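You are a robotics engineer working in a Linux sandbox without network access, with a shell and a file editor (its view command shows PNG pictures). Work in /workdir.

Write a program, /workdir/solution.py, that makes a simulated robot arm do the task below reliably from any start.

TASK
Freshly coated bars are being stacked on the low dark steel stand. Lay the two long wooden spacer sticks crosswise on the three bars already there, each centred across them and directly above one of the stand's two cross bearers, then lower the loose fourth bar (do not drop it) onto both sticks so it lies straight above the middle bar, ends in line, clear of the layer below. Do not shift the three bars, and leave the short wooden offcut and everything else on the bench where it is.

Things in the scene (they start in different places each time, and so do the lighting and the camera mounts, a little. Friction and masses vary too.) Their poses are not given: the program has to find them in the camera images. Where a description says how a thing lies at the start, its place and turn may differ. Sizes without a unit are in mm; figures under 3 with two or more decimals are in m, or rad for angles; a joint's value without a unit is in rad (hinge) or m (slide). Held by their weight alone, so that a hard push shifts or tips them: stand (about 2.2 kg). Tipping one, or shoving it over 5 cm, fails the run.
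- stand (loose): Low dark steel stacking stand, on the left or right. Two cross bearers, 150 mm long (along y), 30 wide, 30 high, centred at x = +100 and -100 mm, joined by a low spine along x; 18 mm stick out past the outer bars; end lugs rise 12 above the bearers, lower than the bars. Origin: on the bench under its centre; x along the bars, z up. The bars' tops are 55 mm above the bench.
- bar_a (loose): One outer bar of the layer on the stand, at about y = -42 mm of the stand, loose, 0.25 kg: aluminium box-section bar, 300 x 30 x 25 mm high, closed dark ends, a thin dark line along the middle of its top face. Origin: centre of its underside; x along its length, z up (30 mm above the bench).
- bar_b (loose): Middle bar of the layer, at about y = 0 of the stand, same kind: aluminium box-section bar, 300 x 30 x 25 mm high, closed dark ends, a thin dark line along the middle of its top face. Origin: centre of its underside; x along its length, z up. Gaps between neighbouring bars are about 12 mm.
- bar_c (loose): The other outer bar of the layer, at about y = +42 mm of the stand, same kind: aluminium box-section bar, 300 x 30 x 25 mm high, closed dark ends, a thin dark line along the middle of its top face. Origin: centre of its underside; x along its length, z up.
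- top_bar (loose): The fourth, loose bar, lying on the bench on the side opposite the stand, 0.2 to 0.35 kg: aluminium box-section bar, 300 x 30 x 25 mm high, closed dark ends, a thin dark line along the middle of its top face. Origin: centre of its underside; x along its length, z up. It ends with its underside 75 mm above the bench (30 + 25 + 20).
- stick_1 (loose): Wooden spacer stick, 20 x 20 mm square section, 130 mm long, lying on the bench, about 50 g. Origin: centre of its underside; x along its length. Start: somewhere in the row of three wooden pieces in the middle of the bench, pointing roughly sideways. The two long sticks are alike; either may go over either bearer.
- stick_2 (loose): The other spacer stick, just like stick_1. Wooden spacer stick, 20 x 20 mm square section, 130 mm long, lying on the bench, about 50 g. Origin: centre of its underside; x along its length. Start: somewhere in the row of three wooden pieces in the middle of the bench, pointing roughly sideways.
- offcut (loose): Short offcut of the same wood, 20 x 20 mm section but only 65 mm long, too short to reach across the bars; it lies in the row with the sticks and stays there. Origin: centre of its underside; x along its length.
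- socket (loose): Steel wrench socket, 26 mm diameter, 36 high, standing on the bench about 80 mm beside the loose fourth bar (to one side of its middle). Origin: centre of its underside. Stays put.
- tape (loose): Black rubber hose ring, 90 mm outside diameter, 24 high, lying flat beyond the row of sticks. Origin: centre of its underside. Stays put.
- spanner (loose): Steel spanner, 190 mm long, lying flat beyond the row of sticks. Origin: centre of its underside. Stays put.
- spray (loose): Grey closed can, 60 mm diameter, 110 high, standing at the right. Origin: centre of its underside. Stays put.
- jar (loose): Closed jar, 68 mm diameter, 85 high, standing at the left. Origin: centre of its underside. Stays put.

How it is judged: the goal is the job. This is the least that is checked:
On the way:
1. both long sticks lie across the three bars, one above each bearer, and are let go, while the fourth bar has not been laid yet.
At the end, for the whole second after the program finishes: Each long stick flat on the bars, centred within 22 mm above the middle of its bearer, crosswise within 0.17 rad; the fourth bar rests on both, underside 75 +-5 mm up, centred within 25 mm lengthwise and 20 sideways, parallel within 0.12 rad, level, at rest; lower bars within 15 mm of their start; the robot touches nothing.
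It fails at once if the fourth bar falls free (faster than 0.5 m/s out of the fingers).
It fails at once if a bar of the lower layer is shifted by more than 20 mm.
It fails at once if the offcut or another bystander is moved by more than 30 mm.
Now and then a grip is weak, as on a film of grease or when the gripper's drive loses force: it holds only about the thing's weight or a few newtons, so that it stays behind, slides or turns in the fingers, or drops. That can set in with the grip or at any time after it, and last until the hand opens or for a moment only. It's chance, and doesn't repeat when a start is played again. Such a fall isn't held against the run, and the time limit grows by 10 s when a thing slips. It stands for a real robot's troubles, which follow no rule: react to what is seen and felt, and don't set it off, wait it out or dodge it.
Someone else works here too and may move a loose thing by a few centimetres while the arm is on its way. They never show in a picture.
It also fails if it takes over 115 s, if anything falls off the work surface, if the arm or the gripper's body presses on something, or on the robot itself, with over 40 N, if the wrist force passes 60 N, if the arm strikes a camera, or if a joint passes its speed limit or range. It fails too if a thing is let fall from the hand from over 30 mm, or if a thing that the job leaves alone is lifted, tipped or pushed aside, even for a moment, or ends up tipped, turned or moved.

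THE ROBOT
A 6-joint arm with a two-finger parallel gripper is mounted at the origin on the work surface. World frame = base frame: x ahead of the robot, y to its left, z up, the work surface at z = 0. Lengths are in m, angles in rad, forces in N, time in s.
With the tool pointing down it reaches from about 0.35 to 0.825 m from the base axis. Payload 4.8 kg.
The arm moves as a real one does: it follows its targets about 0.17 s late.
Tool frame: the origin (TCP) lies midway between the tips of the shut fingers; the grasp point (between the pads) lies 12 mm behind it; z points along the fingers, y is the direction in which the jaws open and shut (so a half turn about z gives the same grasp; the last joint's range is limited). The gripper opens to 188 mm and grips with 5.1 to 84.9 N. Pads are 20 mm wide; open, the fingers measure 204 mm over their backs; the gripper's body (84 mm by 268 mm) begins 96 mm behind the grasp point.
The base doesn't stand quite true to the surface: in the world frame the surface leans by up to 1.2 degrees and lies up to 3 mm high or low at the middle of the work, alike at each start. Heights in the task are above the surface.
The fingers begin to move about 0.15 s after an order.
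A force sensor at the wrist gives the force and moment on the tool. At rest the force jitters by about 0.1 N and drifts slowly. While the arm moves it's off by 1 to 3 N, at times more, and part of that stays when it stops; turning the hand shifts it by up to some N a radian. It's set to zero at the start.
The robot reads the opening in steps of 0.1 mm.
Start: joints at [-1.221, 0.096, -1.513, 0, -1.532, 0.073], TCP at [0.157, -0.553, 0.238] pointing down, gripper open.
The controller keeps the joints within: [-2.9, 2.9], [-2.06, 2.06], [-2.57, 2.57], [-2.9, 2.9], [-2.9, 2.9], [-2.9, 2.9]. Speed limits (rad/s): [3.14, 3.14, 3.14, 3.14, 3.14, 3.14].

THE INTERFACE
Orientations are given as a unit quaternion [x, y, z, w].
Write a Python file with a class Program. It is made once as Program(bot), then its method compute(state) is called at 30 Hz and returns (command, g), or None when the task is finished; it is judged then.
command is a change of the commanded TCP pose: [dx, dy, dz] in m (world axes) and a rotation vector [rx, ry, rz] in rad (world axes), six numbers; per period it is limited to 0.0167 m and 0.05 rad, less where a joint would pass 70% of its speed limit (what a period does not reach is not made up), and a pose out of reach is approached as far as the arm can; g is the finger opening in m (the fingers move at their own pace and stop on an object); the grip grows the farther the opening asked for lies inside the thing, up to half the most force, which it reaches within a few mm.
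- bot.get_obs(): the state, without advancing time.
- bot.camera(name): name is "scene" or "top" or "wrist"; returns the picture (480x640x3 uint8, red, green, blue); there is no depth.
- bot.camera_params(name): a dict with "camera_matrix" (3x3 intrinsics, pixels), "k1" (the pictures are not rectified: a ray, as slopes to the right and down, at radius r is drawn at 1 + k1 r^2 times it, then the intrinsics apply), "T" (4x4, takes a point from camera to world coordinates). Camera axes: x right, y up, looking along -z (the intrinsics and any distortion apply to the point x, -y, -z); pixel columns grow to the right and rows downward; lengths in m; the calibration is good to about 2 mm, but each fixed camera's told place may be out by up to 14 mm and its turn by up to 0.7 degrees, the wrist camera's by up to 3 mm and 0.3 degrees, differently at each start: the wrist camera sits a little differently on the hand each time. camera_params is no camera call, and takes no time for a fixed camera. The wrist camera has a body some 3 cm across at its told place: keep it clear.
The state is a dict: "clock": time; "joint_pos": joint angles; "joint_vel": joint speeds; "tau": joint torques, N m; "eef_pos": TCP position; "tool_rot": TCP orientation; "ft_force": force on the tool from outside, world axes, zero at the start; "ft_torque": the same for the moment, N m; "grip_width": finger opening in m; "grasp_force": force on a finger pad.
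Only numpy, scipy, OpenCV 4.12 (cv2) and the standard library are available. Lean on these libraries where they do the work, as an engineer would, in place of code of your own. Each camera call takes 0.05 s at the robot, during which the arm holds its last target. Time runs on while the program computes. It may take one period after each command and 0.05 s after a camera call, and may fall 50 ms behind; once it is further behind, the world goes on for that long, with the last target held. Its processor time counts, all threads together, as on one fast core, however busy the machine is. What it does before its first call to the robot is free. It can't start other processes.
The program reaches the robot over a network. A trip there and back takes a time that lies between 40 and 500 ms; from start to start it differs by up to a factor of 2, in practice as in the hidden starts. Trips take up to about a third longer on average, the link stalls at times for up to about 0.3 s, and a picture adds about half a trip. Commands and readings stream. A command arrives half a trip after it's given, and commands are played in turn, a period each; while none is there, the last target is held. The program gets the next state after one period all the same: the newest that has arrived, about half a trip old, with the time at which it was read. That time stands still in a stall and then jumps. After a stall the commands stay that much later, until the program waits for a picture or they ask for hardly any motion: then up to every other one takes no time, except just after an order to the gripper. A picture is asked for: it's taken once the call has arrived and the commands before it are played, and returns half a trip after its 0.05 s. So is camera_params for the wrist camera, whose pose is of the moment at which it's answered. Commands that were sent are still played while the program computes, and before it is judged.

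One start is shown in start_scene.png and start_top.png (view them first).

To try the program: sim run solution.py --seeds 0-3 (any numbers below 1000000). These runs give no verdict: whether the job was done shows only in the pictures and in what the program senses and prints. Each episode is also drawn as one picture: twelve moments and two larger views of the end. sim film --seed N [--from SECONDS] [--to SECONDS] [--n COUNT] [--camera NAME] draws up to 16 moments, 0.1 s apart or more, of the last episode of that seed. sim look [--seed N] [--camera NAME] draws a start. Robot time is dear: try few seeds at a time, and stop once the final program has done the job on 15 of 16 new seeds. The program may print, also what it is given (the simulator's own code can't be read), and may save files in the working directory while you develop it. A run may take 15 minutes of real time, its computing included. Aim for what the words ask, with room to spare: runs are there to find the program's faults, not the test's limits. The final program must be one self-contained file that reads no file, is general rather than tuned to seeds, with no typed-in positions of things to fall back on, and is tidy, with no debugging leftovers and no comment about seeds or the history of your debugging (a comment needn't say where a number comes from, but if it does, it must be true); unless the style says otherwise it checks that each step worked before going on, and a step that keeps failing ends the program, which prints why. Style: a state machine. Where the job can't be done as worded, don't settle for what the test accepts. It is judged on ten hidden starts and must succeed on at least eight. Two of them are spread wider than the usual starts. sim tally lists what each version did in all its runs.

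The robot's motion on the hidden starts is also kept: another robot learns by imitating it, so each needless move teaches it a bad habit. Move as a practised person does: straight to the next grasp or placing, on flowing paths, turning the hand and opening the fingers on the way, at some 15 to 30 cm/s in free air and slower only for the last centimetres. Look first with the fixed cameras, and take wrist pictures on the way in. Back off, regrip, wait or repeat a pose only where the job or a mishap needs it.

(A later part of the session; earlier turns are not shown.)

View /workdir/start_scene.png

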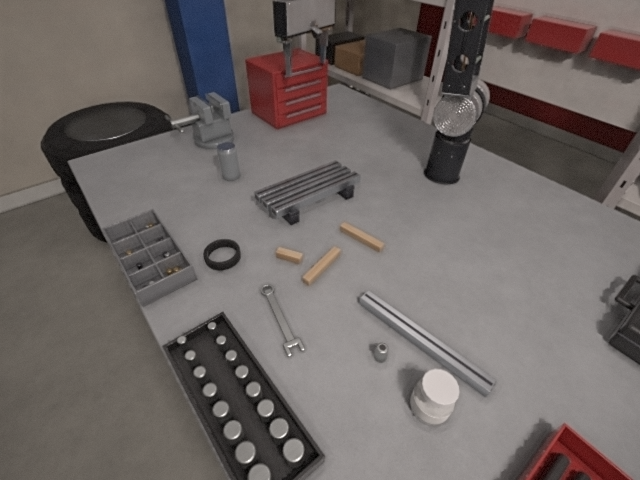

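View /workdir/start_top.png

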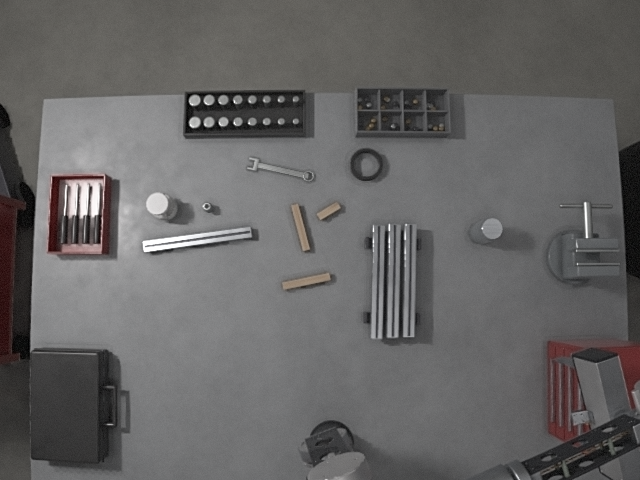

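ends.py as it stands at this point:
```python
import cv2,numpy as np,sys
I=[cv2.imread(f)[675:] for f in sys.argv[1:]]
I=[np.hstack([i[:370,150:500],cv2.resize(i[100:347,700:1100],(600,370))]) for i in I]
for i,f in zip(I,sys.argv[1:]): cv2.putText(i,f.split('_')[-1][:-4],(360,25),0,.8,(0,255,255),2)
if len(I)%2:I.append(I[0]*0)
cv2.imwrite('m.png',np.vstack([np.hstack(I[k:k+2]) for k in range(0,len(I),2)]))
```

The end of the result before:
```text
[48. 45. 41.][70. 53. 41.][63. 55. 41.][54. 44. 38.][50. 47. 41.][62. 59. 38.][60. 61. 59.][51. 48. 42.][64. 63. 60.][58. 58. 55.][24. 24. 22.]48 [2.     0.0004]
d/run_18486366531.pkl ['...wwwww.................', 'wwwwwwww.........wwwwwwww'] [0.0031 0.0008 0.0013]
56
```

```bash
cd /workdir; sim run solution.py --seeds 300-307 | tee o1.txt | grep -v "drawn\|printed"; python3 ends.py $(grep -o 'pics/film.*png' o1.txt)
```

View /workdir/m.png

```text
seed 300: ran (36.91 s, 1.15 s of it while the program computed)
  peaks (forces smoothed over 0.04 s; joint_speed as a share of its limit): {'wrist_N': 8.63, 'joint_speed': 0.52}; upsets: ['stick_1 was moved 15 mm at 4.0 s']
    Done: both sticks are in place and the bar is off by 1.7 mm lengthwise, -0.2 mm sideways and 0.002 rad.
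seed 301: ran (41.69 s, 1.1 s of it while the program computed)
  peaks (forces smoothed over 0.04 s; joint_speed as a share of its limit): {'wrist_N': 12.58, 'joint_speed': 0.57}; upsets: ['stick_1 was moved 23 mm at 4.1 s']
    28.8 s: the bar slipped out; trying again.
    Done: both sticks are in place and the bar is off by 1.3 mm lengthwise, 0.5 mm sideways and 0.003 rad.
seed 302: ran (37.44 s, 0.97 s of it while the program computed)
  peaks (forces smoothed over 0.04 s; joint_speed as a share of its limit): {'wrist_N': 10.34, 'joint_speed': 0.3}; upsets: ['stick_1 was moved 35 mm at 4.0 s']
    Done: both sticks are in place and the bar is off by 1.3 mm lengthwise, 0.8 mm sideways and 0.003 rad.
seed 303: ran (37.18 s, 1.04 s of it while the program computed)
  peaks (forces smoothed over 0.04 s; joint_speed as a share of its limit): {'wrist_N': 10.62, 'joint_speed': 0.4}
    Done: both sticks are in place and the bar is off by 0.9 mm lengthwise, 0.2 mm sideways and 0.000 rad.
seed 304: ran (34.6 s, 0.76 s of it while the program computed)
  peaks (forces smoothed over 0.04 s; joint_speed as a share of its limit): {'wrist_N': 10.59, 'joint_speed': 0.42}
    Done: both sticks are in place and the bar is off by -0.4 mm lengthwise, -2.4 mm sideways and -0.000 rad.
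seed 305: ran (38.32 s, 1.02 s of it while the program computed)
  peaks (forces smoothed over 0.04 s; joint_speed as a share of its limit): {'wrist_N': 12.0, 'joint_speed': 0.33}; upsets: ['stick_1 was moved 32 mm at 3.8 s']
    Done: both sticks are in place and the bar is off by 1.6 mm lengthwise, 1.0 mm sideways and 0.002 rad.
seed 306: ran (35.78 s, 0.97 s of it while the program computed)
  peaks (forces smoothed over 0.04 s; joint_speed as a share of its limit): {'wrist_N': 10.17, 'joint_speed': 0.52}; upsets: ['stick_1 was moved 31 mm at 4.0 s']
    Done: both sticks are in place and the bar is off by 2.0 mm lengthwise, 1.4 mm sideways and 0.005 rad.
seed 307: ran (35.23 s, 0.94 s of it while the program computed)
  peaks (forces smoothed over 0.04 s; joint_speed as a share of its limit): {'wrist_N': 9.7, 'joint_speed': 0.51}
    Done: both sticks are in place and the bar is off by -1.9 mm lengthwise, -2.4 mm sideways and -0.002 rad.
8 run
```

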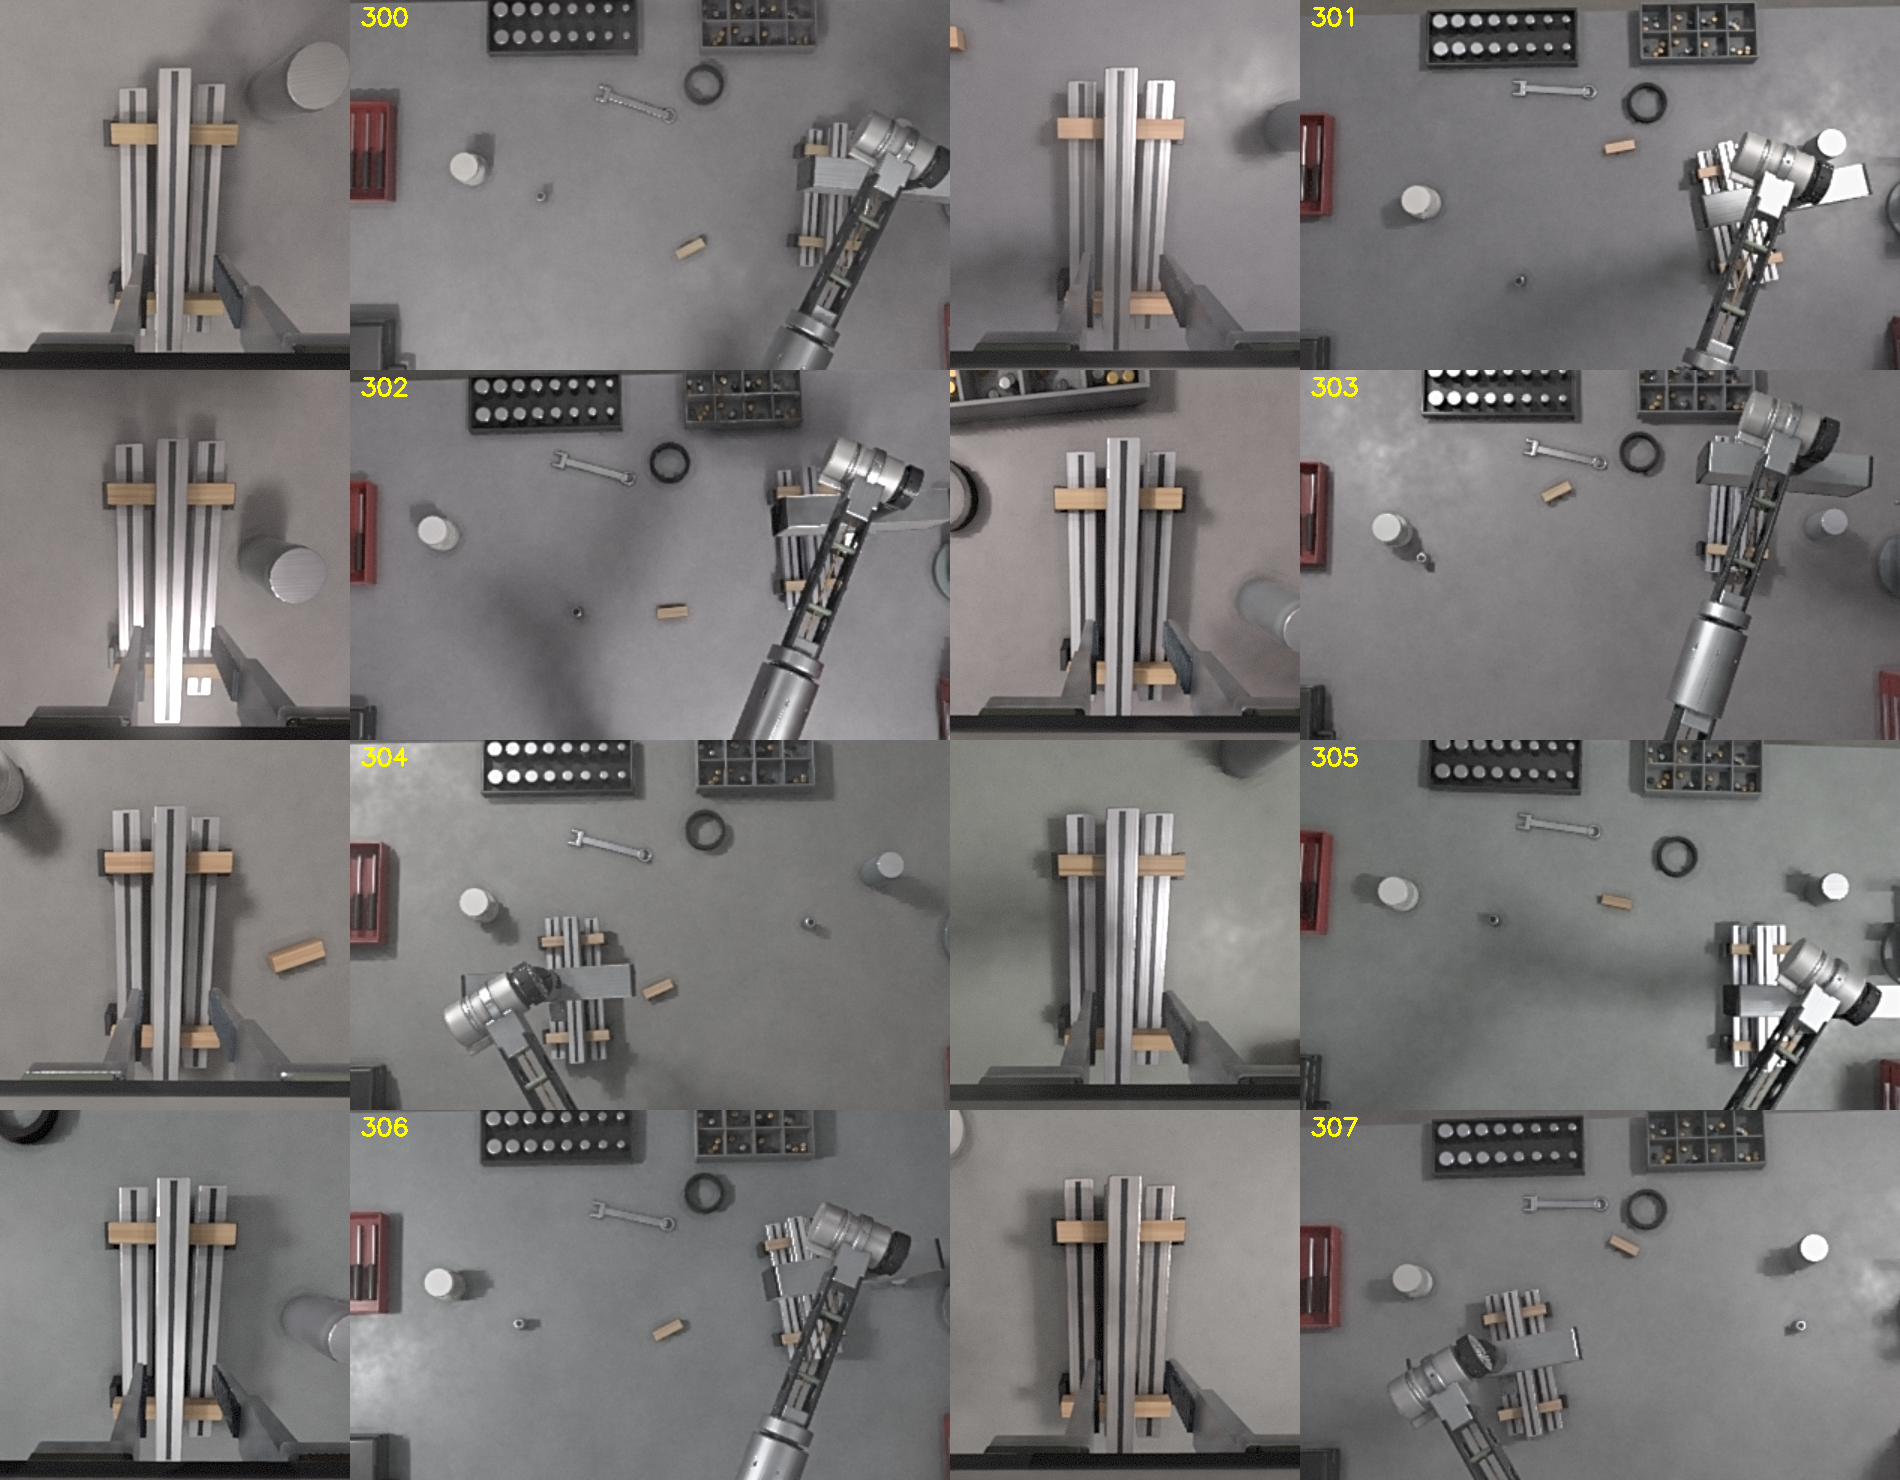

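```bash
cd /workdir; sim run solution.py --seeds 308-315 | tee o2.txt | grep -v "drawn\|printed"; python3 ends.py $(grep -o 'pics/film.*png' o2.txt)
for s in $(seq 300 315); do f=$(sim look --seed $s --camera top | cut -d' ' -f2); mv $f looks/s_$s.png; done
python3 - <<'E'
import cv2,numpy as np,glob
O=[]
for s in range(300,316):
    e=cv2.imread(glob.glob(f'pics/film_*_{s}.png')[0],0)[675:,600:];a=cv2.resize(cv2.imread(f'looks/s_{s}.png',0),e.shape[::-1],interpolation=cv2.INTER_AREA)
    o=np.dstack([e,a,e])[100:370,70:540].copy();cv2.putText(o,str(s),(5,260),0,.6,(0,255,255),2);O.append(o)
cv2.imwrite('m2.png',np.vstack([np.hstack(O[k:k+4]) for k in range(0,16,4)]))
E
sim tally
```

View /workdir/m.png

View /workdir/m2.png

```text
seed 308: ran (45.79 s, 1.02 s of it while the program computed)
  peaks (forces smoothed over 0.04 s; joint_speed as a share of its limit): {'wrist_N': 13.02, 'joint_speed': 0.31}; upsets: ['stick_1 was moved 21 mm at 4.3 s']
    8.2 s: the stick slipped out; trying again.
    21.9 s: the stick slipped out; trying again.
    Done: both sticks are in place and the bar is off by 2.0 mm lengthwise, 1.2 mm sideways and 0.002 rad.
seed 309: ran (32.99 s, 0.97 s of it while the program computed)
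  peaks (forces smoothed over 0.04 s; joint_speed as a share of its limit): {'wrist_N': 11.25, 'joint_speed': 0.43}
    Done: both sticks are in place and the bar is off by -0.2 mm lengthwise, -1.6 mm sideways and -0.003 rad.
seed 310: ran (38.9 s, 0.92 s of it while the program computed)
  peaks (forces smoothed over 0.04 s; joint_speed as a share of its limit): {'wrist_N': 26.59, 'joint_speed': 0.42}
    Done: both sticks are in place and the bar is off by -1.1 mm lengthwise, -0.0 mm sideways and 0.000 rad.
seed 311: ran (43.55 s, 0.93 s of it while the program computed)
  peaks (forces smoothed over 0.04 s; joint_speed as a share of its limit): {'wrist_N': 12.51, 'joint_speed': 0.53}
    18.8 s: the stick slipped out; trying again.
    Done: both sticks are in place and the bar is off by 2.1 mm lengthwise, -1.8 mm sideways and 0.003 rad.
seed 312: ran (35.48 s, 1.18 s of it while the program computed)
  peaks (forces smoothed over 0.04 s; joint_speed as a share of its limit): {'wrist_N': 11.48, 'joint_speed': 0.54}; upsets: ['stick_1 was moved 31 mm at 10.9 s']
    Done: both sticks are in place and the bar is off by -0.0 mm lengthwise, -0.6 mm sideways and -0.001 rad.
seed 313: ran (36.15 s, 1.11 s of it while the program computed)
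  peaks (forces smoothed over 0.04 s; joint_speed as a share of its limit): {'wrist_N': 9.53, 'joint_speed': 0.36}; upsets: ['stick_1 was moved 16 mm at 3.5 s']
    Done: both sticks are in place and the bar is off by -1.0 mm lengthwise, 0.6 mm sideways and -0.000 rad.
seed 314: ran (39.76 s, 1.04 s of it while the program computed)
  peaks (forces smoothed over 0.04 s; joint_speed as a share of its limit): {'wrist_N': 9.41, 'joint_speed': 0.29}; upsets: ['stick_1 was moved 18 mm at 4.0 s']
    Done: both sticks are in place and the bar is off by 1.6 mm lengthwise, -0.3 mm sideways and -0.000 rad.
seed 315: ran (42.55 s, 0.92 s of it while the program computed)
  peaks (forces smoothed over 0.04 s; joint_speed as a share of its limit): {'wrist_N': 8.36, 'joint_speed': 0.31}
    18.3 s: the stick slipped out; trying again.
    Done: both sticks are in place and the bar is off by -1.2 mm lengthwise, -0.8 mm sideways and -0.000 rad.
8 run
versions 1-1: 1 runs
version 2, probe2.py: 1 runs, on seeds 0; peak wrist force 20 N, highest fall 0 mm, largest shift of a thing to be left alone 0 mm
version 3, dev.py: 2 runs, on seeds 0-1; peak wrist force 11 N, highest fall 1 mm, largest shift of a thing to be left alone 0 mm
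version 4, dev.py: 4 runs, on seeds 1-4; peak wrist force 62 N, highest fall 0 mm, largest shift of a thing to be left alone 9 mm
version 5, dev.py: 4 runs, on seeds 3,5-7; peak wrist force 12 N, highest fall 0 mm, largest shift of a thing to be left alone 0 mm
version 6, devi.py: 2 runs, on seeds 8-9; peak wrist force 16 N, highest fall 107 mm, largest shift of a thing to be left alone 41 mm
version 7, devi.py: 2 runs, on seeds 10-11; peak wrist force 10 N, highest fall 104 mm, largest shift of a thing to be left alone 1 mm
version 8, devi.py: 1 runs, on seeds 12; peak wrist force 10 N, highest fall 14 mm, largest shift of a thing to be left alone 2 mm
version 9, devi.py: 1 runs, on seeds 12; peak wrist force 11 N, highest fall 3 mm, largest shift of a thing to be left alone 1 mm
version 10, solution.py: 8 runs, on seeds 100-107; peak wrist force 12 N, highest fall 0 mm, largest shift of a thing to be left alone 0 mm
version 11, solution.py: 8 runs, on seeds 200-207; peak wrist force 14 N, highest fall 0 mm, largest shift of a thing to be left alone 0 mm
version 12, dev.py: 1 runs, on seeds 206; peak wrist force 14 N, highest fall 0 mm, largest shift of a thing to be left alone 0 mm
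version 13, solution.py as it stands: 16 runs, on seeds 300-315; peak wrist force 27 N, highest fall 0 mm, largest shift of a thing to be left alone 0 mm
```

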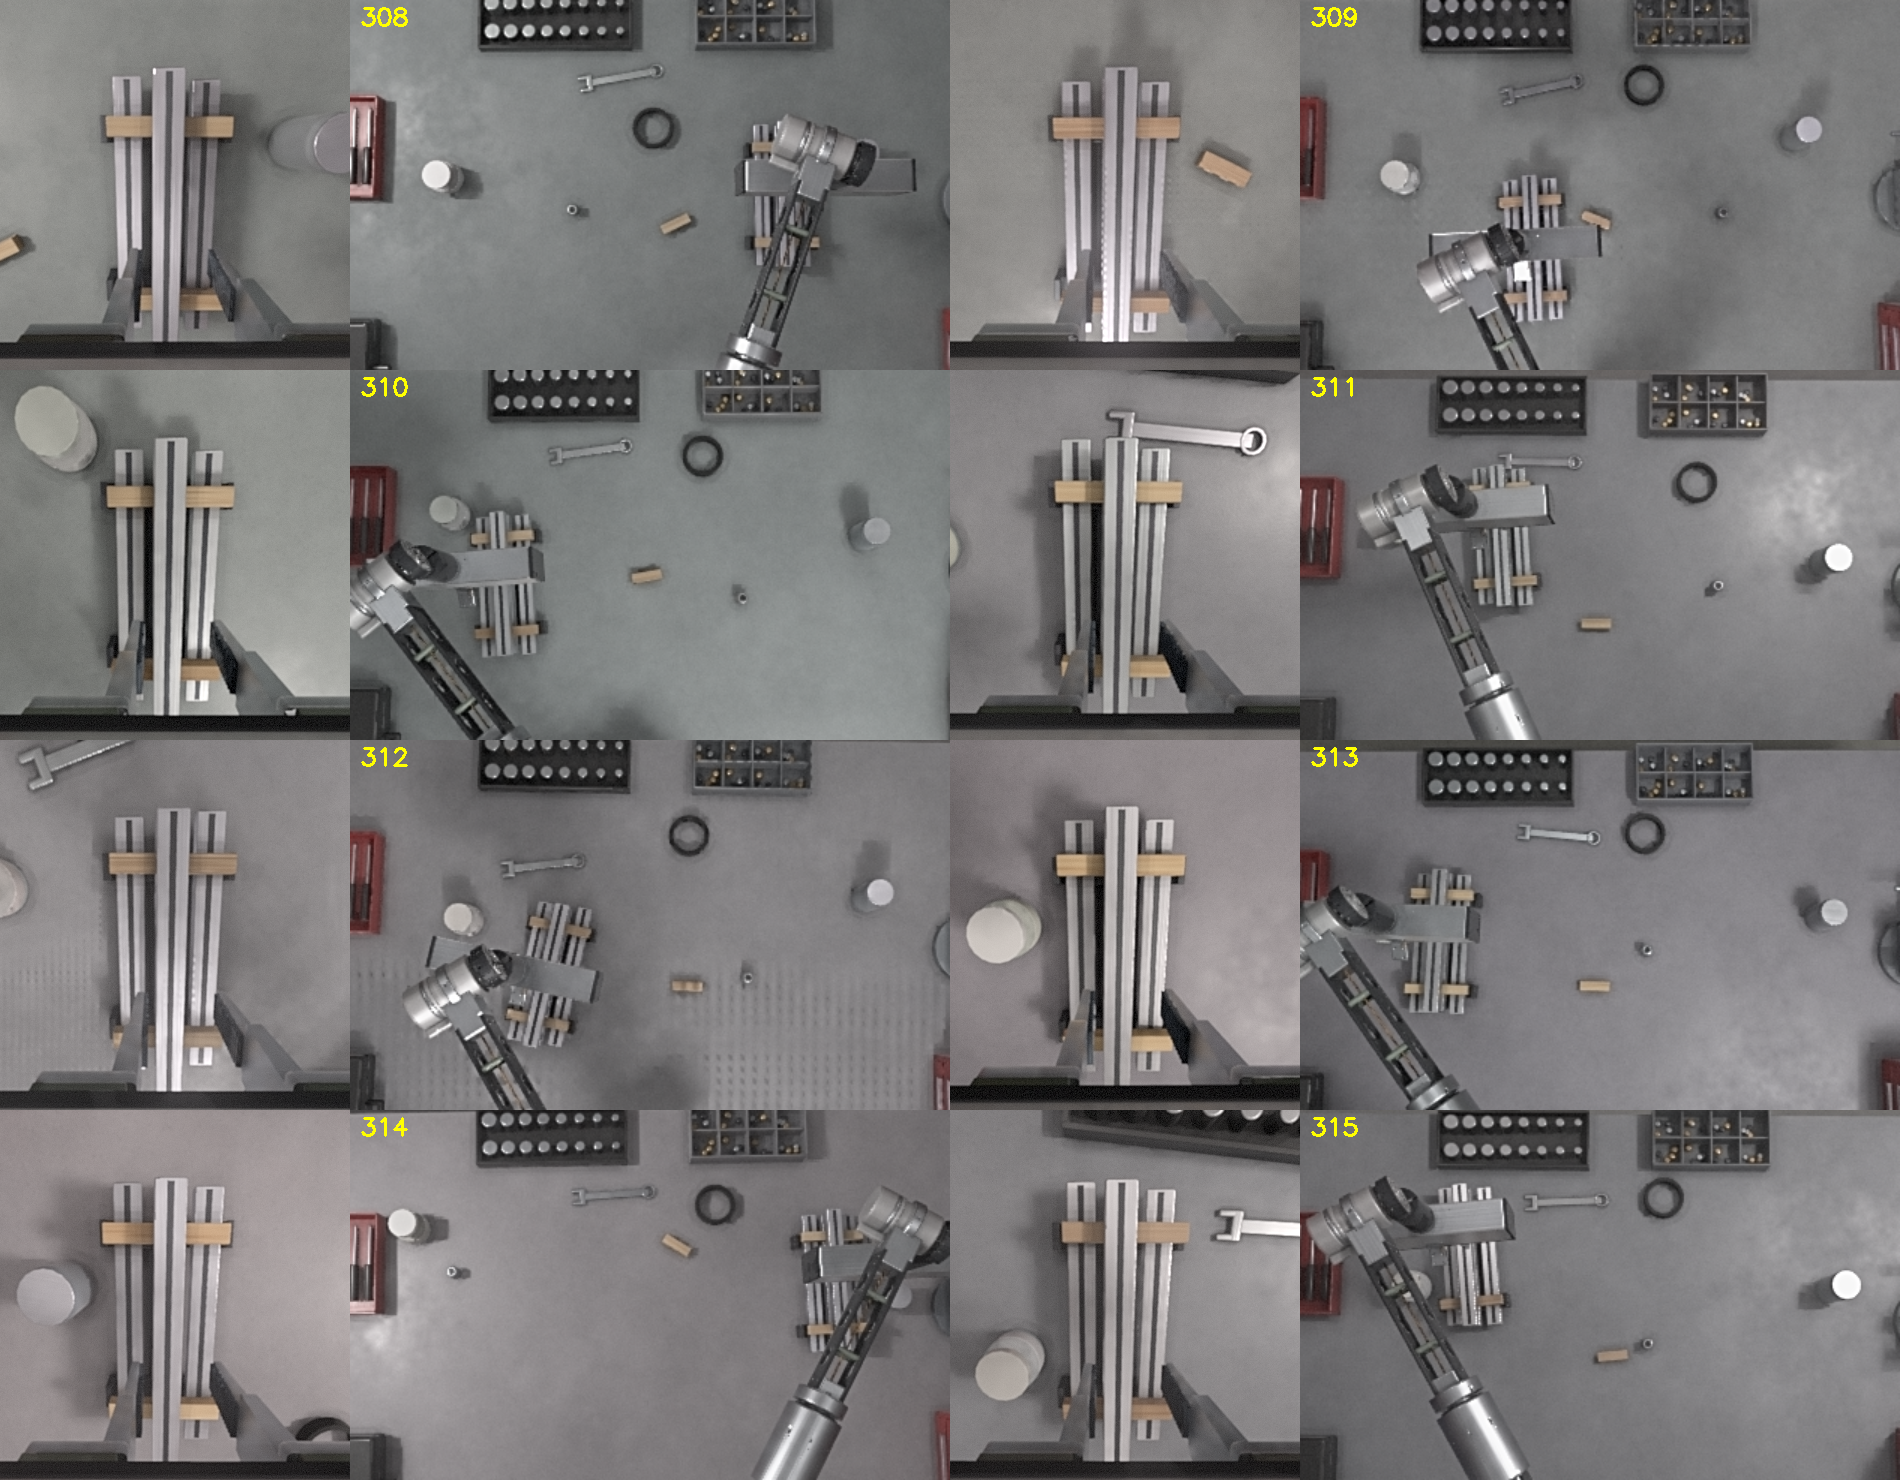

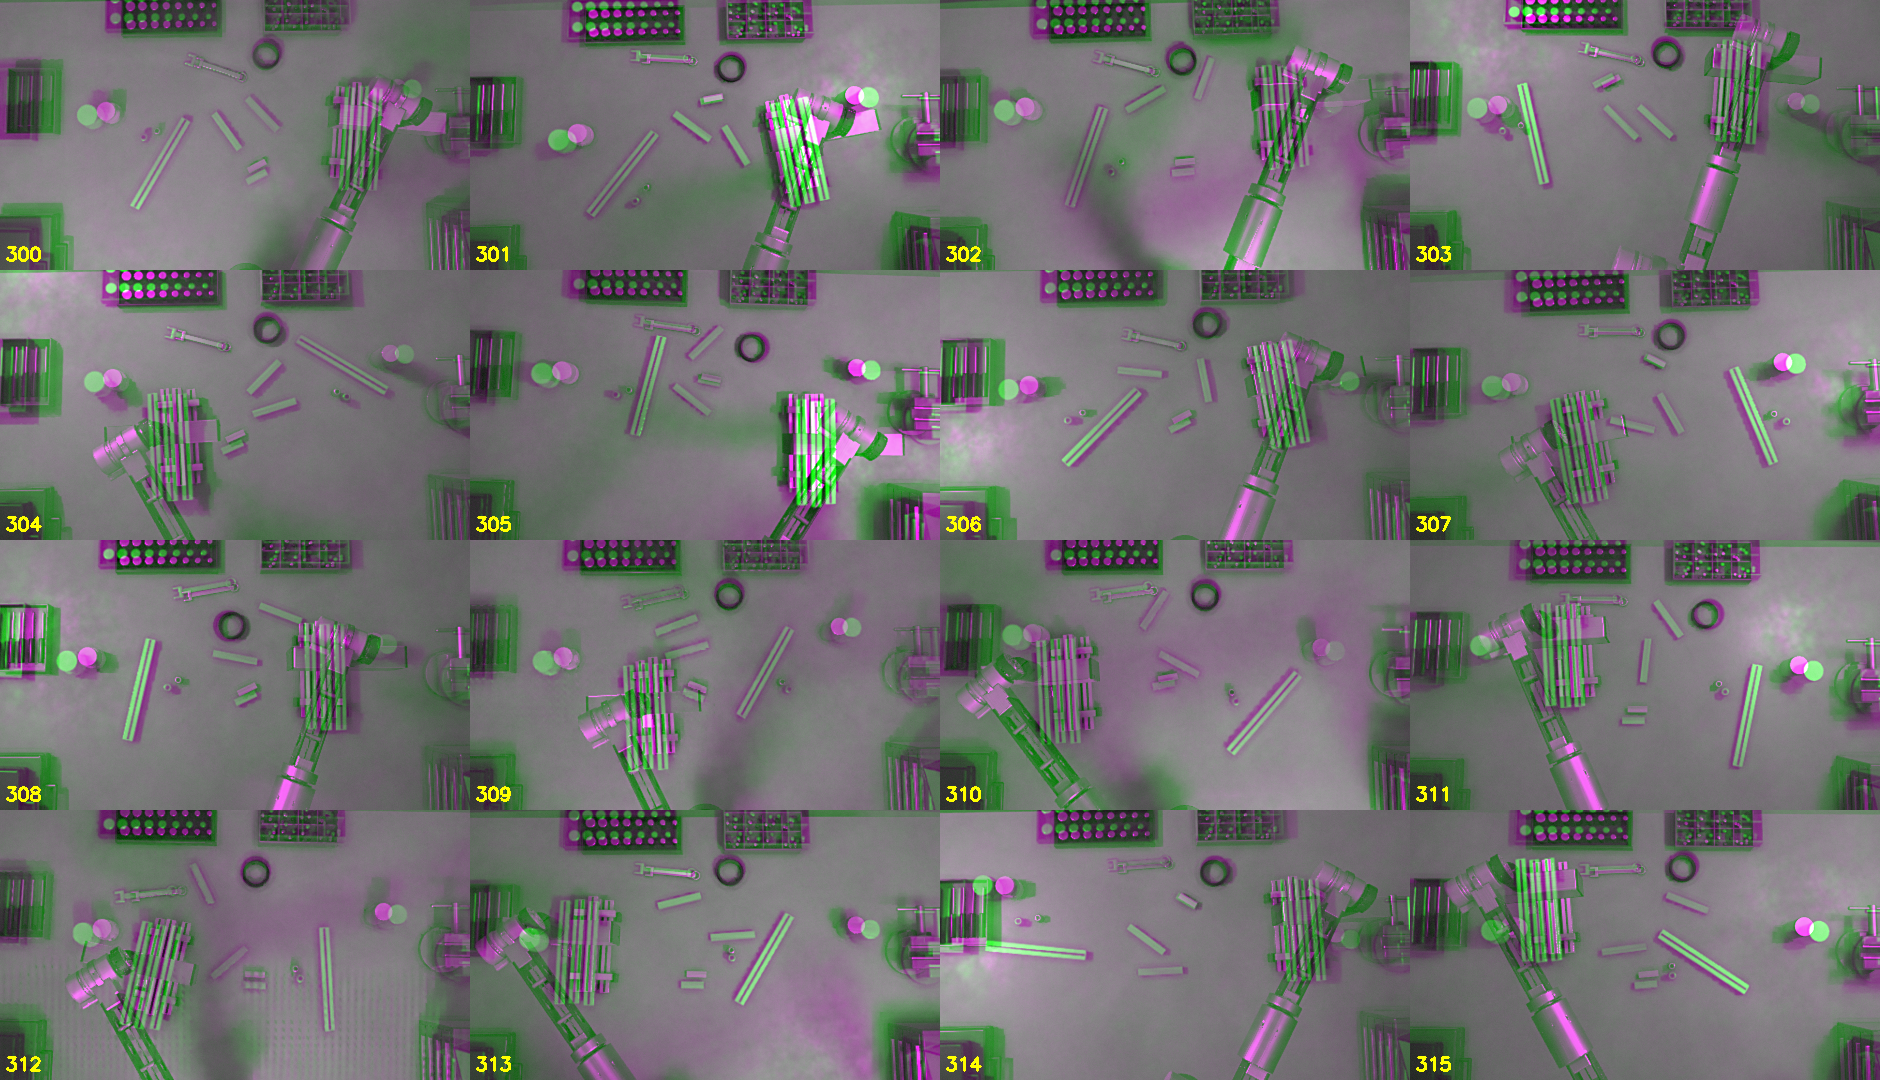

